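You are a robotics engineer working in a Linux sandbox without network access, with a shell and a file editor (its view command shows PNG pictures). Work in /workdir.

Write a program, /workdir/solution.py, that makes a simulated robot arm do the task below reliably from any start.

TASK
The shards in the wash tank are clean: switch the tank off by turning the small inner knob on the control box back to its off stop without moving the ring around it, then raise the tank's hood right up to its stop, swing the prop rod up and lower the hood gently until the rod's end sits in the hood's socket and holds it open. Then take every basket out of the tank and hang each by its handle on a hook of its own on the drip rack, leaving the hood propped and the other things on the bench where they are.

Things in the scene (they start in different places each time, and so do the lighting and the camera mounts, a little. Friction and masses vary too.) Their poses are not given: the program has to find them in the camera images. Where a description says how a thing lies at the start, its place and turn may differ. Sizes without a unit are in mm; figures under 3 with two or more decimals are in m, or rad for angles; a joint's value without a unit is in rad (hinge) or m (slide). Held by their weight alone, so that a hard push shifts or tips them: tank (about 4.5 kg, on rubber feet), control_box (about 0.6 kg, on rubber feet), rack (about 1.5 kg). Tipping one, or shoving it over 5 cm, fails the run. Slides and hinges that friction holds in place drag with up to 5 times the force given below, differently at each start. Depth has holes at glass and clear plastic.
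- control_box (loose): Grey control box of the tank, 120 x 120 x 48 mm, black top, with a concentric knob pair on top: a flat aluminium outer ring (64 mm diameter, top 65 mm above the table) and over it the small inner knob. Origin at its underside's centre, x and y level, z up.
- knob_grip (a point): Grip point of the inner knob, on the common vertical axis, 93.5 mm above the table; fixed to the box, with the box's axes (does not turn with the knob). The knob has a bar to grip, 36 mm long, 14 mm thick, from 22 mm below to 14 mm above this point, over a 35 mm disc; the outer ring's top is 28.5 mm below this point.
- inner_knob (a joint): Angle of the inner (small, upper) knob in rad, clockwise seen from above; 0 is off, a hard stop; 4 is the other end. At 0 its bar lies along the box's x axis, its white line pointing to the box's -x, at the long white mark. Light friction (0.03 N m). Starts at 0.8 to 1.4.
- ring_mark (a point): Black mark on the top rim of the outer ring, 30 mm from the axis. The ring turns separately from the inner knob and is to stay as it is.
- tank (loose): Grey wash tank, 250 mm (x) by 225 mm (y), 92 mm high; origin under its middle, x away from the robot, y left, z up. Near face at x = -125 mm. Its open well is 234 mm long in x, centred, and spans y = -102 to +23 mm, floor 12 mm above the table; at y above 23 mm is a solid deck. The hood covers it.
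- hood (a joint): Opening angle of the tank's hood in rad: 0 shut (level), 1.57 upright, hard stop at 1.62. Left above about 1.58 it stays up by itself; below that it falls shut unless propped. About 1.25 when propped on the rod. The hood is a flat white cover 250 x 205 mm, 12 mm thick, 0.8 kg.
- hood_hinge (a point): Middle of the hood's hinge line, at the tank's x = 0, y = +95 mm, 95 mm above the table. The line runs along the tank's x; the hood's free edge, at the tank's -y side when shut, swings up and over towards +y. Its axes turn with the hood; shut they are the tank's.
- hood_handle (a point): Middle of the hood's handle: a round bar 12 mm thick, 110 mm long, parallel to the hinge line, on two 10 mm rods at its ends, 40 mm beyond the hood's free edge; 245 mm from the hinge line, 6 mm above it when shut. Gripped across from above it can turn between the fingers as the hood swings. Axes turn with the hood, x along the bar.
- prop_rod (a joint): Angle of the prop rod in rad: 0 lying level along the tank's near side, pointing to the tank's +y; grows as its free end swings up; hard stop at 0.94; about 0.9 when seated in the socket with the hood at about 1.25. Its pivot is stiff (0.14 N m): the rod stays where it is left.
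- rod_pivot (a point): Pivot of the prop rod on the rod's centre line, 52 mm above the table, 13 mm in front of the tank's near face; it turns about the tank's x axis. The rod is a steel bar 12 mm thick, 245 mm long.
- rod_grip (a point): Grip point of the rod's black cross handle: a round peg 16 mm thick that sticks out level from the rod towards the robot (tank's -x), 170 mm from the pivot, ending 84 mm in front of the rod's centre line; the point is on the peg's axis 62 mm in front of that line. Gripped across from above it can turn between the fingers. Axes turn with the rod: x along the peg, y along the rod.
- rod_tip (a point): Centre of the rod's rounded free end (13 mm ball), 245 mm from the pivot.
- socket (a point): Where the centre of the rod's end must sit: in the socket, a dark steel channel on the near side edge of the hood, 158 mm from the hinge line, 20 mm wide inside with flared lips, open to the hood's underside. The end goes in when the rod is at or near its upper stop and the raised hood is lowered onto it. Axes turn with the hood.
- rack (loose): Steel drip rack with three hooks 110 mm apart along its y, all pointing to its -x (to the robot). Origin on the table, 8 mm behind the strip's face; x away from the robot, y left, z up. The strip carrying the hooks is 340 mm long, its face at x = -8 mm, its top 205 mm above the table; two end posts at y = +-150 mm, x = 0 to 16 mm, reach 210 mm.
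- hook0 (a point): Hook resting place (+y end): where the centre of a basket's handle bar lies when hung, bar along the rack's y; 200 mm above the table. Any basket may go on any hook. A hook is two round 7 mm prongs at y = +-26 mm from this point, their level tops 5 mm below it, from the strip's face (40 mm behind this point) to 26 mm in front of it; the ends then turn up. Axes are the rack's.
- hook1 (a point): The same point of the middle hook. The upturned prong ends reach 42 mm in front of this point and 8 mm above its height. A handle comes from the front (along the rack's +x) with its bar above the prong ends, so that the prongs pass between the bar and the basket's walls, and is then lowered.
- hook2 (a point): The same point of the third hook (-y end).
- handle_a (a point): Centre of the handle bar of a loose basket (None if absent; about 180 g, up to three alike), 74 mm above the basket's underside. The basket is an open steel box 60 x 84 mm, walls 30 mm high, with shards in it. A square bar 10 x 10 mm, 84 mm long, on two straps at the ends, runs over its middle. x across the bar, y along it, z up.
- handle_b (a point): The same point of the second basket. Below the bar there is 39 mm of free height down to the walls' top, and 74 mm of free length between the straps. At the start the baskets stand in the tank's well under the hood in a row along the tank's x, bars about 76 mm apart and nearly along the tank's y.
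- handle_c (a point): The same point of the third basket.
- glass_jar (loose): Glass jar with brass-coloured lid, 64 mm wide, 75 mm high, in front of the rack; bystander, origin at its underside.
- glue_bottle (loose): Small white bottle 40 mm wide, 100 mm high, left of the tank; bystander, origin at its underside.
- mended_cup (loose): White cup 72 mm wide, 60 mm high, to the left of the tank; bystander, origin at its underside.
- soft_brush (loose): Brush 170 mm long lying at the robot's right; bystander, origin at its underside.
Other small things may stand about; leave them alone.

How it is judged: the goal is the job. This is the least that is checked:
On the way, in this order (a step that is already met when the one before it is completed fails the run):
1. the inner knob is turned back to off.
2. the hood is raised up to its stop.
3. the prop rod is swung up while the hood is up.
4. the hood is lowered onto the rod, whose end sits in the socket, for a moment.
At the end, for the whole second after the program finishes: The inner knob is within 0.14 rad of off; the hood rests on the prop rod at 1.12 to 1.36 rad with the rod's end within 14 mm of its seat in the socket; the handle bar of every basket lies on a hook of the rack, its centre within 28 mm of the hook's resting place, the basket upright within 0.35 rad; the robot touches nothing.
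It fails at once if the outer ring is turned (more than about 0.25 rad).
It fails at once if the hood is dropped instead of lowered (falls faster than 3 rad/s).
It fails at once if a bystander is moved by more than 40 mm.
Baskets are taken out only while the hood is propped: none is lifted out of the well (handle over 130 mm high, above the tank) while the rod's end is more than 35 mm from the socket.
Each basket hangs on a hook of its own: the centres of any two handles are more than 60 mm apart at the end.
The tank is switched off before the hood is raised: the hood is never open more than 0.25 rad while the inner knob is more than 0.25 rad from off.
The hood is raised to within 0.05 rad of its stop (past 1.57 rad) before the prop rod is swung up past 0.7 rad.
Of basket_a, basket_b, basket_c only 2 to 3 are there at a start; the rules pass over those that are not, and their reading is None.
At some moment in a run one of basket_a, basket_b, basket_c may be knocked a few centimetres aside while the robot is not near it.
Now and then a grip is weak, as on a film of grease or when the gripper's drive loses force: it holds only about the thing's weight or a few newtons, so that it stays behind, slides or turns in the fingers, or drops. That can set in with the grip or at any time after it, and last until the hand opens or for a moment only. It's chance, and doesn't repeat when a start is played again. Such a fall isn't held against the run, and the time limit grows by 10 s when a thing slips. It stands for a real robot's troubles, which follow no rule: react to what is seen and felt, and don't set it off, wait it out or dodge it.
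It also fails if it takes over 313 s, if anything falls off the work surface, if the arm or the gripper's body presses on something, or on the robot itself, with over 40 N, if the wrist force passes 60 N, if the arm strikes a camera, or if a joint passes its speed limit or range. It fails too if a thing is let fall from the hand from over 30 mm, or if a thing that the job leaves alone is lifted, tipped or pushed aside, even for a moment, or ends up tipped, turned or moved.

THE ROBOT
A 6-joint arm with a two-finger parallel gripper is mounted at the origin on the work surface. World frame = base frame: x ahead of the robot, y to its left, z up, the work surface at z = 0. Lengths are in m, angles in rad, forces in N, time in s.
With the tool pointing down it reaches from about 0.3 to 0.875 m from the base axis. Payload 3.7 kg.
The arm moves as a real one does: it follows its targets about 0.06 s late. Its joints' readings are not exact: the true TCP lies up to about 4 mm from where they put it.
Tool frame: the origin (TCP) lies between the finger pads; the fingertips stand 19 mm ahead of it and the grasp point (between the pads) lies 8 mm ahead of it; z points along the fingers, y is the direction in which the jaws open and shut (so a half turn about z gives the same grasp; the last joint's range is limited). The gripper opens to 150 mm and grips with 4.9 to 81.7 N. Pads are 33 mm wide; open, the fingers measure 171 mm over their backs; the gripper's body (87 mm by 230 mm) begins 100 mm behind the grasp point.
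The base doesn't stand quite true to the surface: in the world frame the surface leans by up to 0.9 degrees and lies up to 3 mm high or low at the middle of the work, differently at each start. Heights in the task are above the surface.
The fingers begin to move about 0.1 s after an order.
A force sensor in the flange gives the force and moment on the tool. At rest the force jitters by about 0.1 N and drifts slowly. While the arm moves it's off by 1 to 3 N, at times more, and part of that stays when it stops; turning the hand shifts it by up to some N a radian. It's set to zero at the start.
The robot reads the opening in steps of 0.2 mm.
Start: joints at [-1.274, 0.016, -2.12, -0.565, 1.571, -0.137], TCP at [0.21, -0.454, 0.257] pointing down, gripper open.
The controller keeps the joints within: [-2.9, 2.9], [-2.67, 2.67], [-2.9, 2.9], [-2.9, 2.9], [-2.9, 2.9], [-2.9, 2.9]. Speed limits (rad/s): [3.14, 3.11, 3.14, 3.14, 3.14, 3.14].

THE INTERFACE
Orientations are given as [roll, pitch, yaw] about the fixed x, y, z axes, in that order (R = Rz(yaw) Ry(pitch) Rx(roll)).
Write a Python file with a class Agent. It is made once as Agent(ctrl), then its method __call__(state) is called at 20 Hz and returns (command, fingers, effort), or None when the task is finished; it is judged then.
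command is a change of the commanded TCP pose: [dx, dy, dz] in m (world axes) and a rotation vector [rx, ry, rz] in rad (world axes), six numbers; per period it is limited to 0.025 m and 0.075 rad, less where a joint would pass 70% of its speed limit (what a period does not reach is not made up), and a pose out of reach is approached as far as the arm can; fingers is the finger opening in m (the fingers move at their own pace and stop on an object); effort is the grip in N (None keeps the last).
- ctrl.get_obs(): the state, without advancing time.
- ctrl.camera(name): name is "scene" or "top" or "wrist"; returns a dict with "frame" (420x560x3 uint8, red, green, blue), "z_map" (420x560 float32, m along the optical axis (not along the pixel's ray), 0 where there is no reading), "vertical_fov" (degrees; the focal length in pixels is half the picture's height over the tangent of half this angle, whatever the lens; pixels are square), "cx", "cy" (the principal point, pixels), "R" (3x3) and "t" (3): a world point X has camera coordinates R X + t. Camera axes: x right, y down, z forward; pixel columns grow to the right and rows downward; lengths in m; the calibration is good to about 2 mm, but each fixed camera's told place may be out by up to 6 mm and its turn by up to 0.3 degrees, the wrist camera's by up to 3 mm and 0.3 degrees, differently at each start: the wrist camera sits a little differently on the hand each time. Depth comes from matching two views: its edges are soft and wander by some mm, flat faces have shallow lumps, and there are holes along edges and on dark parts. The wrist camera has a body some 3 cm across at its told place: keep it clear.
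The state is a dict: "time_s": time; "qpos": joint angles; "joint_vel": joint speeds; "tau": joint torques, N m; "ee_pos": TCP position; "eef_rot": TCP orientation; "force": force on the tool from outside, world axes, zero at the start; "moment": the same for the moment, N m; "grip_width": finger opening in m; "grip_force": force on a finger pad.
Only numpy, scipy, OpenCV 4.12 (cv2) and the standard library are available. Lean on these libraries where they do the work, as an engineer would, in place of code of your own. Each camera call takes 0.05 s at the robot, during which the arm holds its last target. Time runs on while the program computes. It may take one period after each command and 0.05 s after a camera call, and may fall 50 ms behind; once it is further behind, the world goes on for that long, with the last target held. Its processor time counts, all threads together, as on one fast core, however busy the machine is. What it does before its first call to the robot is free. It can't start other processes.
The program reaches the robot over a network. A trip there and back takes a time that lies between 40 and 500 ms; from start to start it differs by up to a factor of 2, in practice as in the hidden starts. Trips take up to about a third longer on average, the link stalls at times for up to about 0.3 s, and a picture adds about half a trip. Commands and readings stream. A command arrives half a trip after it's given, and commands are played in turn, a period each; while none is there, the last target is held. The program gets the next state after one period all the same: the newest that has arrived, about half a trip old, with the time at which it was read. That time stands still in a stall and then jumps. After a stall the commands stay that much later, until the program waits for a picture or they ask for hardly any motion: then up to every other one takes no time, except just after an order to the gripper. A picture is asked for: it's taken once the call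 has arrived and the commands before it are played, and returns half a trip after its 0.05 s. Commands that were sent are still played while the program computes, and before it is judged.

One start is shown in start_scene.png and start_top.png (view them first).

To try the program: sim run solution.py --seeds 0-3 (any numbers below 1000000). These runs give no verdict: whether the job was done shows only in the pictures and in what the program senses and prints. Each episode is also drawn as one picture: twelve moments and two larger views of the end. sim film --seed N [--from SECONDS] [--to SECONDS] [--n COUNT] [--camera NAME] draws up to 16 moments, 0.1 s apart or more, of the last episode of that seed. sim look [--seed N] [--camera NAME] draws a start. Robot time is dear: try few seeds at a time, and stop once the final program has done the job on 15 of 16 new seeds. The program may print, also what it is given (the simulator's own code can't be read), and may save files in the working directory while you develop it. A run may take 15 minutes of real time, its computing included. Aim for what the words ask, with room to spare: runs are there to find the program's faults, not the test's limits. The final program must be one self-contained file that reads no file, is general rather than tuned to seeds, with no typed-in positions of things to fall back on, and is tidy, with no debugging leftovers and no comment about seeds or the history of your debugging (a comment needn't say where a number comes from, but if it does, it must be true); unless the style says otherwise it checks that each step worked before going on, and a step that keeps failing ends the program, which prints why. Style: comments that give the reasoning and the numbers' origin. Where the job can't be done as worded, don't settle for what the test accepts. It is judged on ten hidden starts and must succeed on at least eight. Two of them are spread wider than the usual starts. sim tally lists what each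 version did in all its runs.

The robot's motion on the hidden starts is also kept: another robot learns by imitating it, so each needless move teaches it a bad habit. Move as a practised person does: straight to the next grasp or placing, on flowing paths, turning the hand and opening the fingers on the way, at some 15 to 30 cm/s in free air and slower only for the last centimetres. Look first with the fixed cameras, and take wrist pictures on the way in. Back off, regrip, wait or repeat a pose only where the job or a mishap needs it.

View /workdir/start_scene.png

View /workdir/start_top.png

```bash
cd /workdir; ls -la; sim --help; sim run --help; sim film --help; sim look --help; nproc; python3 -c "import numpy,scipy,cv2;print(numpy.__version__,scipy.__version__,cv2.__version__)"; pip list 2>/dev/null
```

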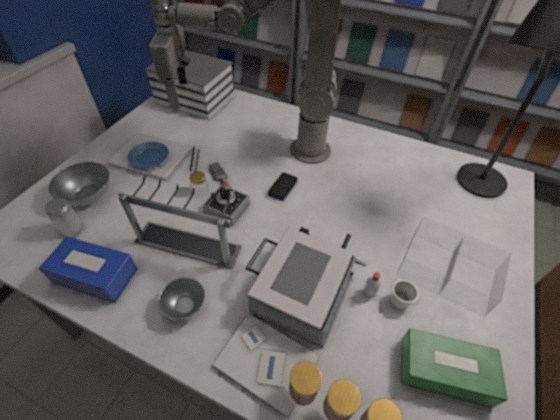

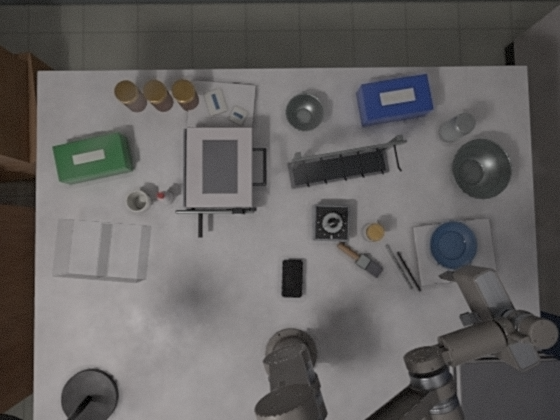

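```text
total 652
drwxr-xr-x  3 agent agent   4096 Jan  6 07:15 .
drwxr-xr-x 23 root  root    4096 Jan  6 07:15 ..
drwxr-xr-x  2 agent agent   4096 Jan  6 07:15 pics
-rw-r--r--  1 agent agent 344897 Jan  1  1970 start_scene.png
-rw-r--r--  1 agent agent 303286 Jan  1  1970 start_top.png
usage: sim [-h] {run,look,film,tally} ...

positional arguments:
  {run,look,film,tally}

options:
  -h, --help            show this help message and exit
usage: sim run [-h] [--seeds SEEDS] [--film] program

positional arguments:
  program

options:
  -h, --help     show this help message and exit
  --seeds SEEDS
  --film
usage: sim film [-h] [--seed SEED] [--from START] [--to STOP] [--n N]
                [--camera CAMERA]

options:
  -h, --help       show this help message and exit
  --seed SEED
  --from START
  --to STOP
  --n N
  --camera CAMERA
usage: sim look [-h] [--seed SEED] [--camera CAMERA]

options:
  -h, --help       show this help message and exit
  --seed SEED
  --camera CAMERA
4
2.3.5 1.16.1 4.12.0
```

```bash
cd /workdir; mkdir -p dev; cat > dev/probe.py <<'E'
import numpy as np, pickle, time, os
class Agent:
    def __init__(s, ctrl):
        s.c=ctrl; s.n=0
    def __call__(s, st):
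        d={'st':st}
        for n in ('top','scene','wrist'):
            t=s.c.get_obs()['time_s']
            d[n]=s.c.camera(n)
            print(n,t,s.c.get_obs()['time_s'])
        d['top2']=s.c.camera('top')
        k=0
        while os.path.exists(f'/workdir/dev/p{k}.pkl'): k+=1
        pickle.dump(d,open(f'/workdir/dev/p{k}.pkl','wb'))
        print(k,st)
        for n in ('top','scene','wrist'):
            print(n,{a:b for a,b in d[n].items() if a not in('frame','z_map')}, -np.array(d[n]['R']).T@d[n]['t'])
        return None
E
time sim run dev/probe.py --seeds 0-3; ls dev pics; sim look --seed 0 --camera scene
```

```text
seed 0: ran (2.58 s)
  peaks (forces smoothed over 0.04 s; joint_speed as a share of its limit): {'wrist_N': 0.04, 'joint_speed': 0.0}
  printed:
    top 0.0 0.2333
    scene 0.2333 0.55
    wrist 0.55 0.875
    1 {'time_s': 0.0, 'qpos': array([-1.27381061,  0.01618588, -2.12044562, -0.56427231,  1.57080272,
           -0.13683177]), 'joint_vel': array([ 0.00186142, -0.003443  , -0.00314203, -0.00069579, -0.00284925,
           -0.00018121]), 'tau': array([-6.57021939e-02, -2.09458527e+01,  1.68073275e+01, -4.77860291e+00,
           -9.47996348e-03,  4.42935262e-03]), 'ee_pos': array([ 0.21002513, -0.45318327,  0.25687854]), 'eef_rot': array([-3.14137313e+00,  1.54738666e-03, -1.13697868e+00]), 'force': array([0., 0., 0.]), 'moment': array([-7.20445265e-05, -1.01368950e-03,  6.13191323e-04]), 'grip_force': 0.0, 'grip_width': 0.149947}
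    top {'vertical_fov': 57.19928428780922, 'cx': 276.65969793938615, 'cy': 212.44526206748458, 'R': array([[-0.0073548 , -0.99995388, -0.00617611],
           [-0.99747475,  0.00777259, -0.07059543],
           [ 0.07064018,  0.0056413 , -0.99748591]]), 't': array([0.0474158 , 0.49156539, 1.24418678])} [0.40278322 0.03657405 1.2760539 ]
    scene {'vertical_fov': 61.78195250474462, 'cx': 277.18977086098835, 'cy': 210.82726521391518, 'R': array([[-0.45985667,  0.88786466,  0.01510614],
           [ 0.67655288,  0.36132788, -0.64165284],
           [-0.57515915, -0.28484823, -0.76684642]]), 't': array([ 0.16112289, -0.25395443,  1.45872217])} [1.08490444 0.36421993 0.95323134]
    wrist {'vertical_fov': 63.65983524648584, 'cx': 276.1455642021206, 'cy': 201.23637768054147, 'R': array([[-9.07648939e-01, -4.19729541e-01,  7.18534883e-04],
           [-4.09407058e-01,  8.85701707e-01,  2.18902596e-01],
           [-9.25162937e-02,  1.98392536e-01, -9.75746451e-01]]), 't': array([0.00515336, 0.45846224, 0.55798024])} [ 0.24399738 -0.51459689  0.44408496]
seed 1: ran (2.62 s)
  peaks (forces smoothed over 0.04 s; joint_speed as a share of its limit): {'wrist_N': 0.04, 'joint_speed': 0.0}
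  printed:
    top 0.0 0.2333
    scene 0.2333 0.5667
    wrist 0.5667 0.8917
    3 {'time_s': 0.0, 'qpos': array([-1.27380179,  0.01619029, -2.12046445, -0.56428724,  1.57080014,
           -0.1367924 ]), 'joint_vel': array([-0.00049047, -0.00149509, -0.00277492, -0.00098372,  0.00369828,
            0.00291564]), 'tau': array([ 2.14944507e-01, -2.10646041e+01,  1.67654408e+01, -4.76861256e+00,
            2.30038451e-02,  1.06883215e-02]), 'ee_pos': array([ 0.21002721, -0.45317742,  0.25687033]), 'eef_rot': array([-3.14137462e+00,  1.55598268e-03, -1.13700923e+00]), 'force': array([0., 0., 0.]), 'moment': array([0.01174924, 0.00783237, 0.00442724]), 'grip_force': 0.0, 'grip_width': 0.149947}
    top {'vertical_fov': 57.19928428780922, 'cx': 276.65969793938615, 'cy': 212.44526206748458, 'R': array([[-2.01616963e-02, -9.99795964e-01, -1.23942637e-03],
           [-9.97456244e-01,  2.01992579e-02, -6.83595733e-02],
           [ 6.83706610e-02, -1.41971384e-04, -9.97659978e-01]]), 't': array([0.06854491, 0.48738315, 1.26498537])} [0.40103746 0.05886574 1.29542754]
    scene {'vertical_fov': 61.78195250474462, 'cx': 277.18977086098835, 'cy': 210.82726521391518, 'R': array([[-0.42241932,  0.90633322,  0.01104583],
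           [ 0.67714915,  0.3236563 , -0.66084463],
           [-0.6025205 , -0.27167387, -0.75044144]]), 't': array([ 0.13557322, -0.26186816,  1.43413408])} [1.09868773 0.35149753 0.90168197]
    wrist {'vertical_fov': 63.65983524648584, 'cx': 276.1455642021206, 'cy': 201.23637768054147, 'R': array([[-9.07651358e-01, -4.19724297e-01,  7.25601046e-04],
           [-4.09400718e-01,  8.85705106e-01,  2.18900699e-01],
           [-9.25206105e-02,  1.98388455e-01, -9.75746872e-01]]), 't': array([0.00515161, 0.4584628 , 0.55798412])} [ 0.24399589 -0.51459819  0.44408969]
seed 2: ran (2.22 s)
  peaks (forces smoothed over 0.04 s; joint_speed as a share of its limit): {'wrist_N': 0.02, 'joint_speed': 0.0}
  printed:
    top 0.0 0.1667
    scene 0.1667 0.4
    wrist 0.4 0.625
    0 {'time_s': 0.0, 'qpos': array([-1.27377442,  0.01640863, -2.12045852, -0.56427284,  1.57079222,
           -0.13678034]), 'joint_vel': array([-0.00087443, -0.00124441,  0.00259455,  0.00160963,  0.00177907,
           -0.00272311]), 'tau': array([-1.29487404e-01, -1.71807594e+01,  1.68141336e+01, -4.77874934e+00,
           -1.31803963e-02, -8.35658490e-03]), 'ee_pos': array([ 0.21003618, -0.45316746,  0.25676214]), 'eef_rot': array([-3.14135156e+00,  1.78174650e-03, -1.13699387e+00]), 'force': array([0., 0., 0.]), 'moment': array([-0.00018036,  0.00170691,  0.00128717]), 'grip_force': 0.0, 'grip_width': 0.149947}
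    top {'vertical_fov': 57.19928428780922, 'cx': 276.65969793938615, 'cy': 212.44526206748458, 'R': array([[ 0.01454369, -0.9997749 ,  0.01544776],
           [-0.99677565, -0.01571584, -0.07868487],
           [ 0.07890993, -0.01425358, -0.99677984]]), 't': array([0.03543422, 0.49486629, 1.26484334])} [0.39294663 0.06123203 1.29916145]
    scene {'vertical_fov': 61.78195250474462, 'cx': 277.18977086098835, 'cy': 210.82726521391518, 'R': array([[-0.45740179,  0.88923536, -0.00663966],
           [ 0.67852767,  0.34417313, -0.6489569 ],
           [-0.57479023, -0.30133924, -0.7607962 ]]), 't': array([ 0.18229434, -0.26536878,  1.45799933])} [1.10148558 0.36858265 0.93823782]
    wrist {'vertical_fov': 63.65983524648584, 'cx': 276.1455642021206, 'cy': 201.23637768054147, 'R': array([[-9.07648316e-01, -4.19730982e-01,  6.61158959e-04],
           [-4.09382088e-01,  8.85614767e-01,  2.19300686e-01],
           [-9.26328244e-02,  1.98777232e-01, -9.75657098e-01]]), 't': array([0.00517225, 0.45834646, 0.55796185])} [ 0.24401899 -0.51465755  0.44386033]
seed 3: ran (2.64 s)
  peaks (forces smoothed over 0.04 s; joint_speed as a share of its limit): {'wrist_N': 0.02, 'joint_speed': 0.0}
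  printed:
    top 0.0 0.2417
    scene 0.2417 0.575
    wrist 0.575 0.9167
    2 {'time_s': 0.0, 'qpos': array([-1.27378615,  0.0164106 , -2.12046934, -0.56427582,  1.57083338,
           -0.13680021]), 'joint_vel': array([-0.00153819,  0.00163714,  0.00044388,  0.00208254, -0.00062095,
           -0.00190683]), 'tau': array([-2.62198060e-01, -1.74121062e+01,  1.67248519e+01, -4.75217901e+00,
           -2.17309603e-02, -1.91791504e-03]), 'ee_pos': array([ 0.21003985, -0.45316303,  0.25675652]), 'eef_rot': array([-3.14130941e+00,  1.78584541e-03, -1.13698572e+00]), 'force': array([0., 0., 0.]), 'moment': array([-0.00924952,  0.00144873,  0.00705114]), 'grip_force': 0.0, 'grip_width': 0.149947}
    top {'vertical_fov': 57.19928428780922, 'cx': 276.65969793938615, 'cy': 212.44526206748458, 'R': array([[ 0.02357384, -0.9996381 , -0.01295891],
           [-0.99786741, -0.0227389 , -0.06118475],
           [ 0.06086794,  0.01437364, -0.99804233]]), 't': array([0.05994554, 0.46979671, 1.2702264 ])} [0.39006561 0.05234873 1.29726094]
    scene {'vertical_fov': 61.78195250474462, 'cx': 277.18977086098835, 'cy': 210.82726521391518, 'R': array([[-0.44916564,  0.89340564, -0.00875219],
           [ 0.69032219,  0.34081197, -0.63820253],
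           [-0.56719089, -0.29270047, -0.76981876]]), 't': array([ 0.17690761, -0.27213949,  1.44902762])} [1.08920001 0.35882921 0.94335687]
    wrist {'vertical_fov': 63.65983524648584, 'cx': 276.1455642021206, 'cy': 201.23637768054147, 'R': array([[-9.07647094e-01, -4.19733633e-01,  6.56343008e-04],
           [-4.09385742e-01,  8.85613364e-01,  2.19299529e-01],
           [-9.26286541e-02,  1.98777883e-01, -9.75657361e-01]]), 't': array([0.00517234, 0.45835394, 0.55795704])} [ 0.24402104 -0.51466289  0.4438547 ]
4 run
dev:
p0.pkl
p1.pkl
p2.pkl
p3.pkl
probe.py

pics:
picture: /workdir/pics/look_1.png

real	0m4.797s
user	0m0.025s
sys	0m0.000s
```

```bash
cd /workdir; cat > dev/v.py <<'E'
import numpy as np, pickle, cv2, sys
def cloud(c):
    z=c['z_map']; f=210/np.tan(np.radians(c['vertical_fov'])/2)
    v,u=np.mgrid[:420,:560]
    P=np.stack([(u-c['cx'])/f*z,(v-c['cy'])/f*z,z],-1)
    return (P-c['t'])@c['R'], z>0
def hv(c,lo=-0.02,hi=0.25):
    P,ok=cloud(c)
    h=cv2.applyColorMap((np.clip((P[...,2]-lo)/(hi-lo),0,1)*255).astype(np.uint8),cv2.COLORMAP_TURBO); h[~ok]=0
    return h
if __name__=='__main__':
  for k in range(4):
    d=pickle.load(open(f'dev/p{k}.pkl','rb'))
    rows=[]
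    for n in ('top','scene'):
        c=d[n]
        a=np.hstack([c['frame'][...,::-1],hv(c)])
        rows.append(a)
    cv2.imwrite(f'dev/v{k}.png',cv2.resize(np.vstack(rows),None,fx=1.7,fy=1.7,interpolation=cv2.INTER_CUBIC))
E
python3 dev/v.py
```

View /workdir/dev/v0.png

View /workdir/dev/v3.png

View /workdir/pics/look_1.png

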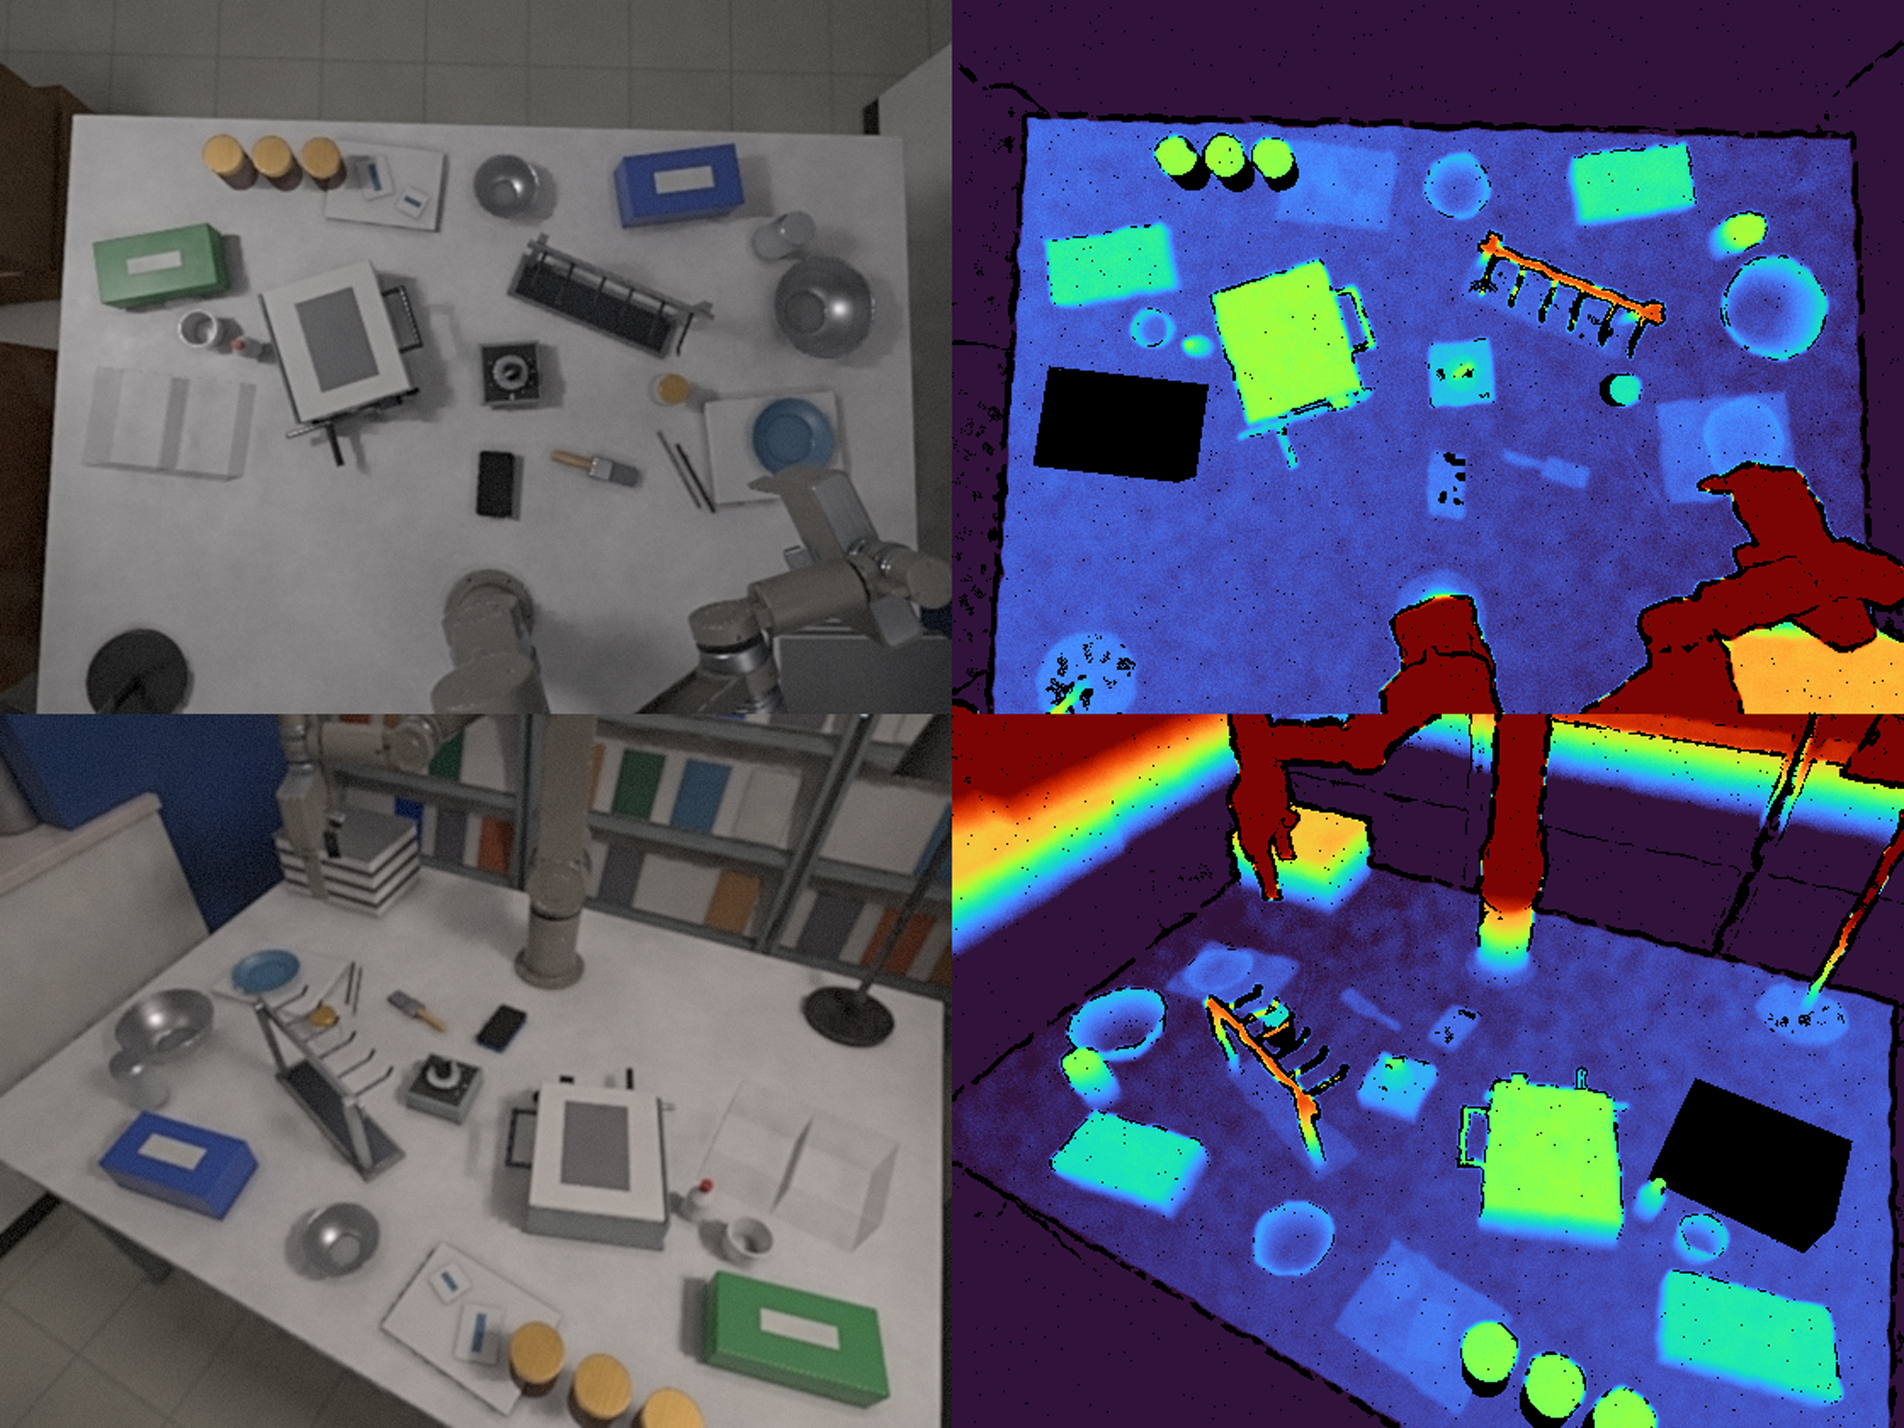

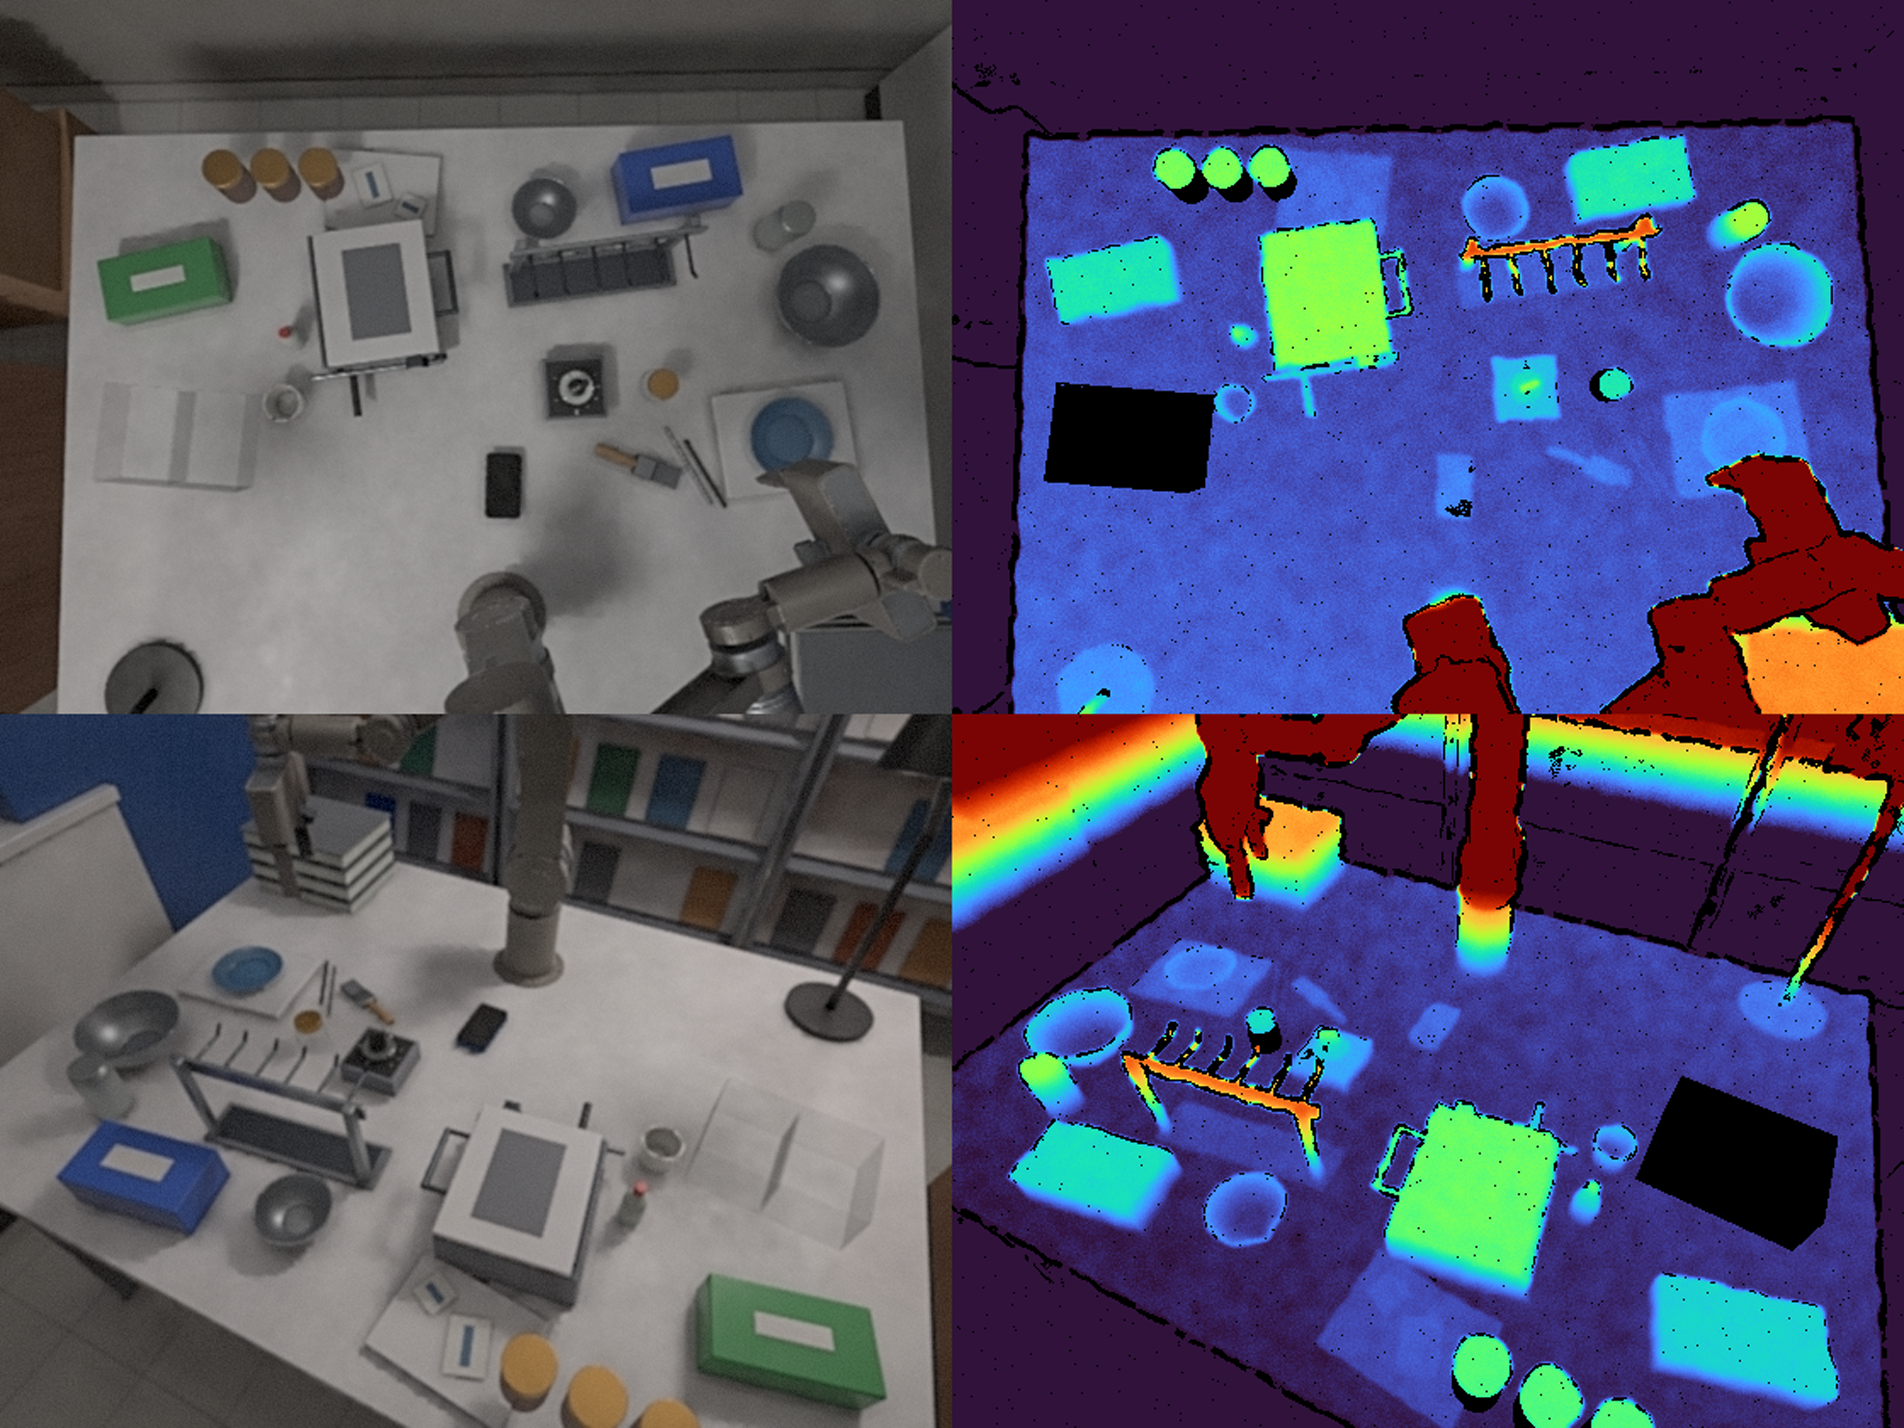

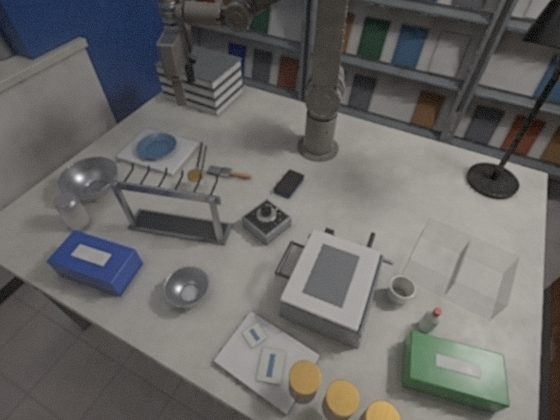

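```bash
cd /workdir; cat > dev/probe2.py <<'E'
import numpy as np, pickle, hashlib
class Agent:
    def __init__(s, ctrl): s.c=ctrl
    def __call__(s, st):
        d={'top':s.c.camera('top')}
        k=hashlib.md5(d['top']['t'].tobytes()).hexdigest()[:4]
        pickle.dump(d,open(f'/workdir/dev/t_{k}.pkl','wb')); print(k,s.c.get_obs()['time_s'])
E
sim run dev/probe2.py --seeds 4-15 | grep -v -e peaks -e printed | paste - -; python3 - <<'E'
import glob,pickle,cv2,numpy as np
fs=sorted(glob.glob('dev/t_*.pkl'))
im=[]
for f in fs:
    a=np.ascontiguousarray(pickle.load(open(f,'rb'))['top']['frame'][50:350,60:500,::-1]); cv2.putText(a,f[6:10],(5,20),0,.6,(0,255,255)); im.append(a)
cv2.imwrite('dev/a.png',cv2.resize(np.vstack([np.hstack(im[i:i+3]) for i in range(0,12,3)]),None,fx=1.3,fy=1.3))
E
```

View /workdir/dev/a.png

```text
seed 4: ran (1.52 s)	    6eee 0.1667
seed 5: ran (1.6 s)	    c3ad 0.2167
seed 6: ran (1.5 s)	    7b3f 0.15
seed 7: ran (1.6 s)	    5b2e 0.2167
seed 8: ran (1.53 s)	    3eaf 0.175
seed 9: ran (1.57 s)	    928b 0.2
seed 10: ran (1.57 s)	    a43c 0.2
seed 11: ran (1.63 s)	    6031 0.2417
seed 12: ran (1.57 s)	    99c3 0.2
seed 13: ran (1.57 s)	    9e95 0.2
seed 14: ran (1.53 s)	    68be 0.175
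seed 15: ran (1.62 s)	    62a8 0.2333
12 run
```

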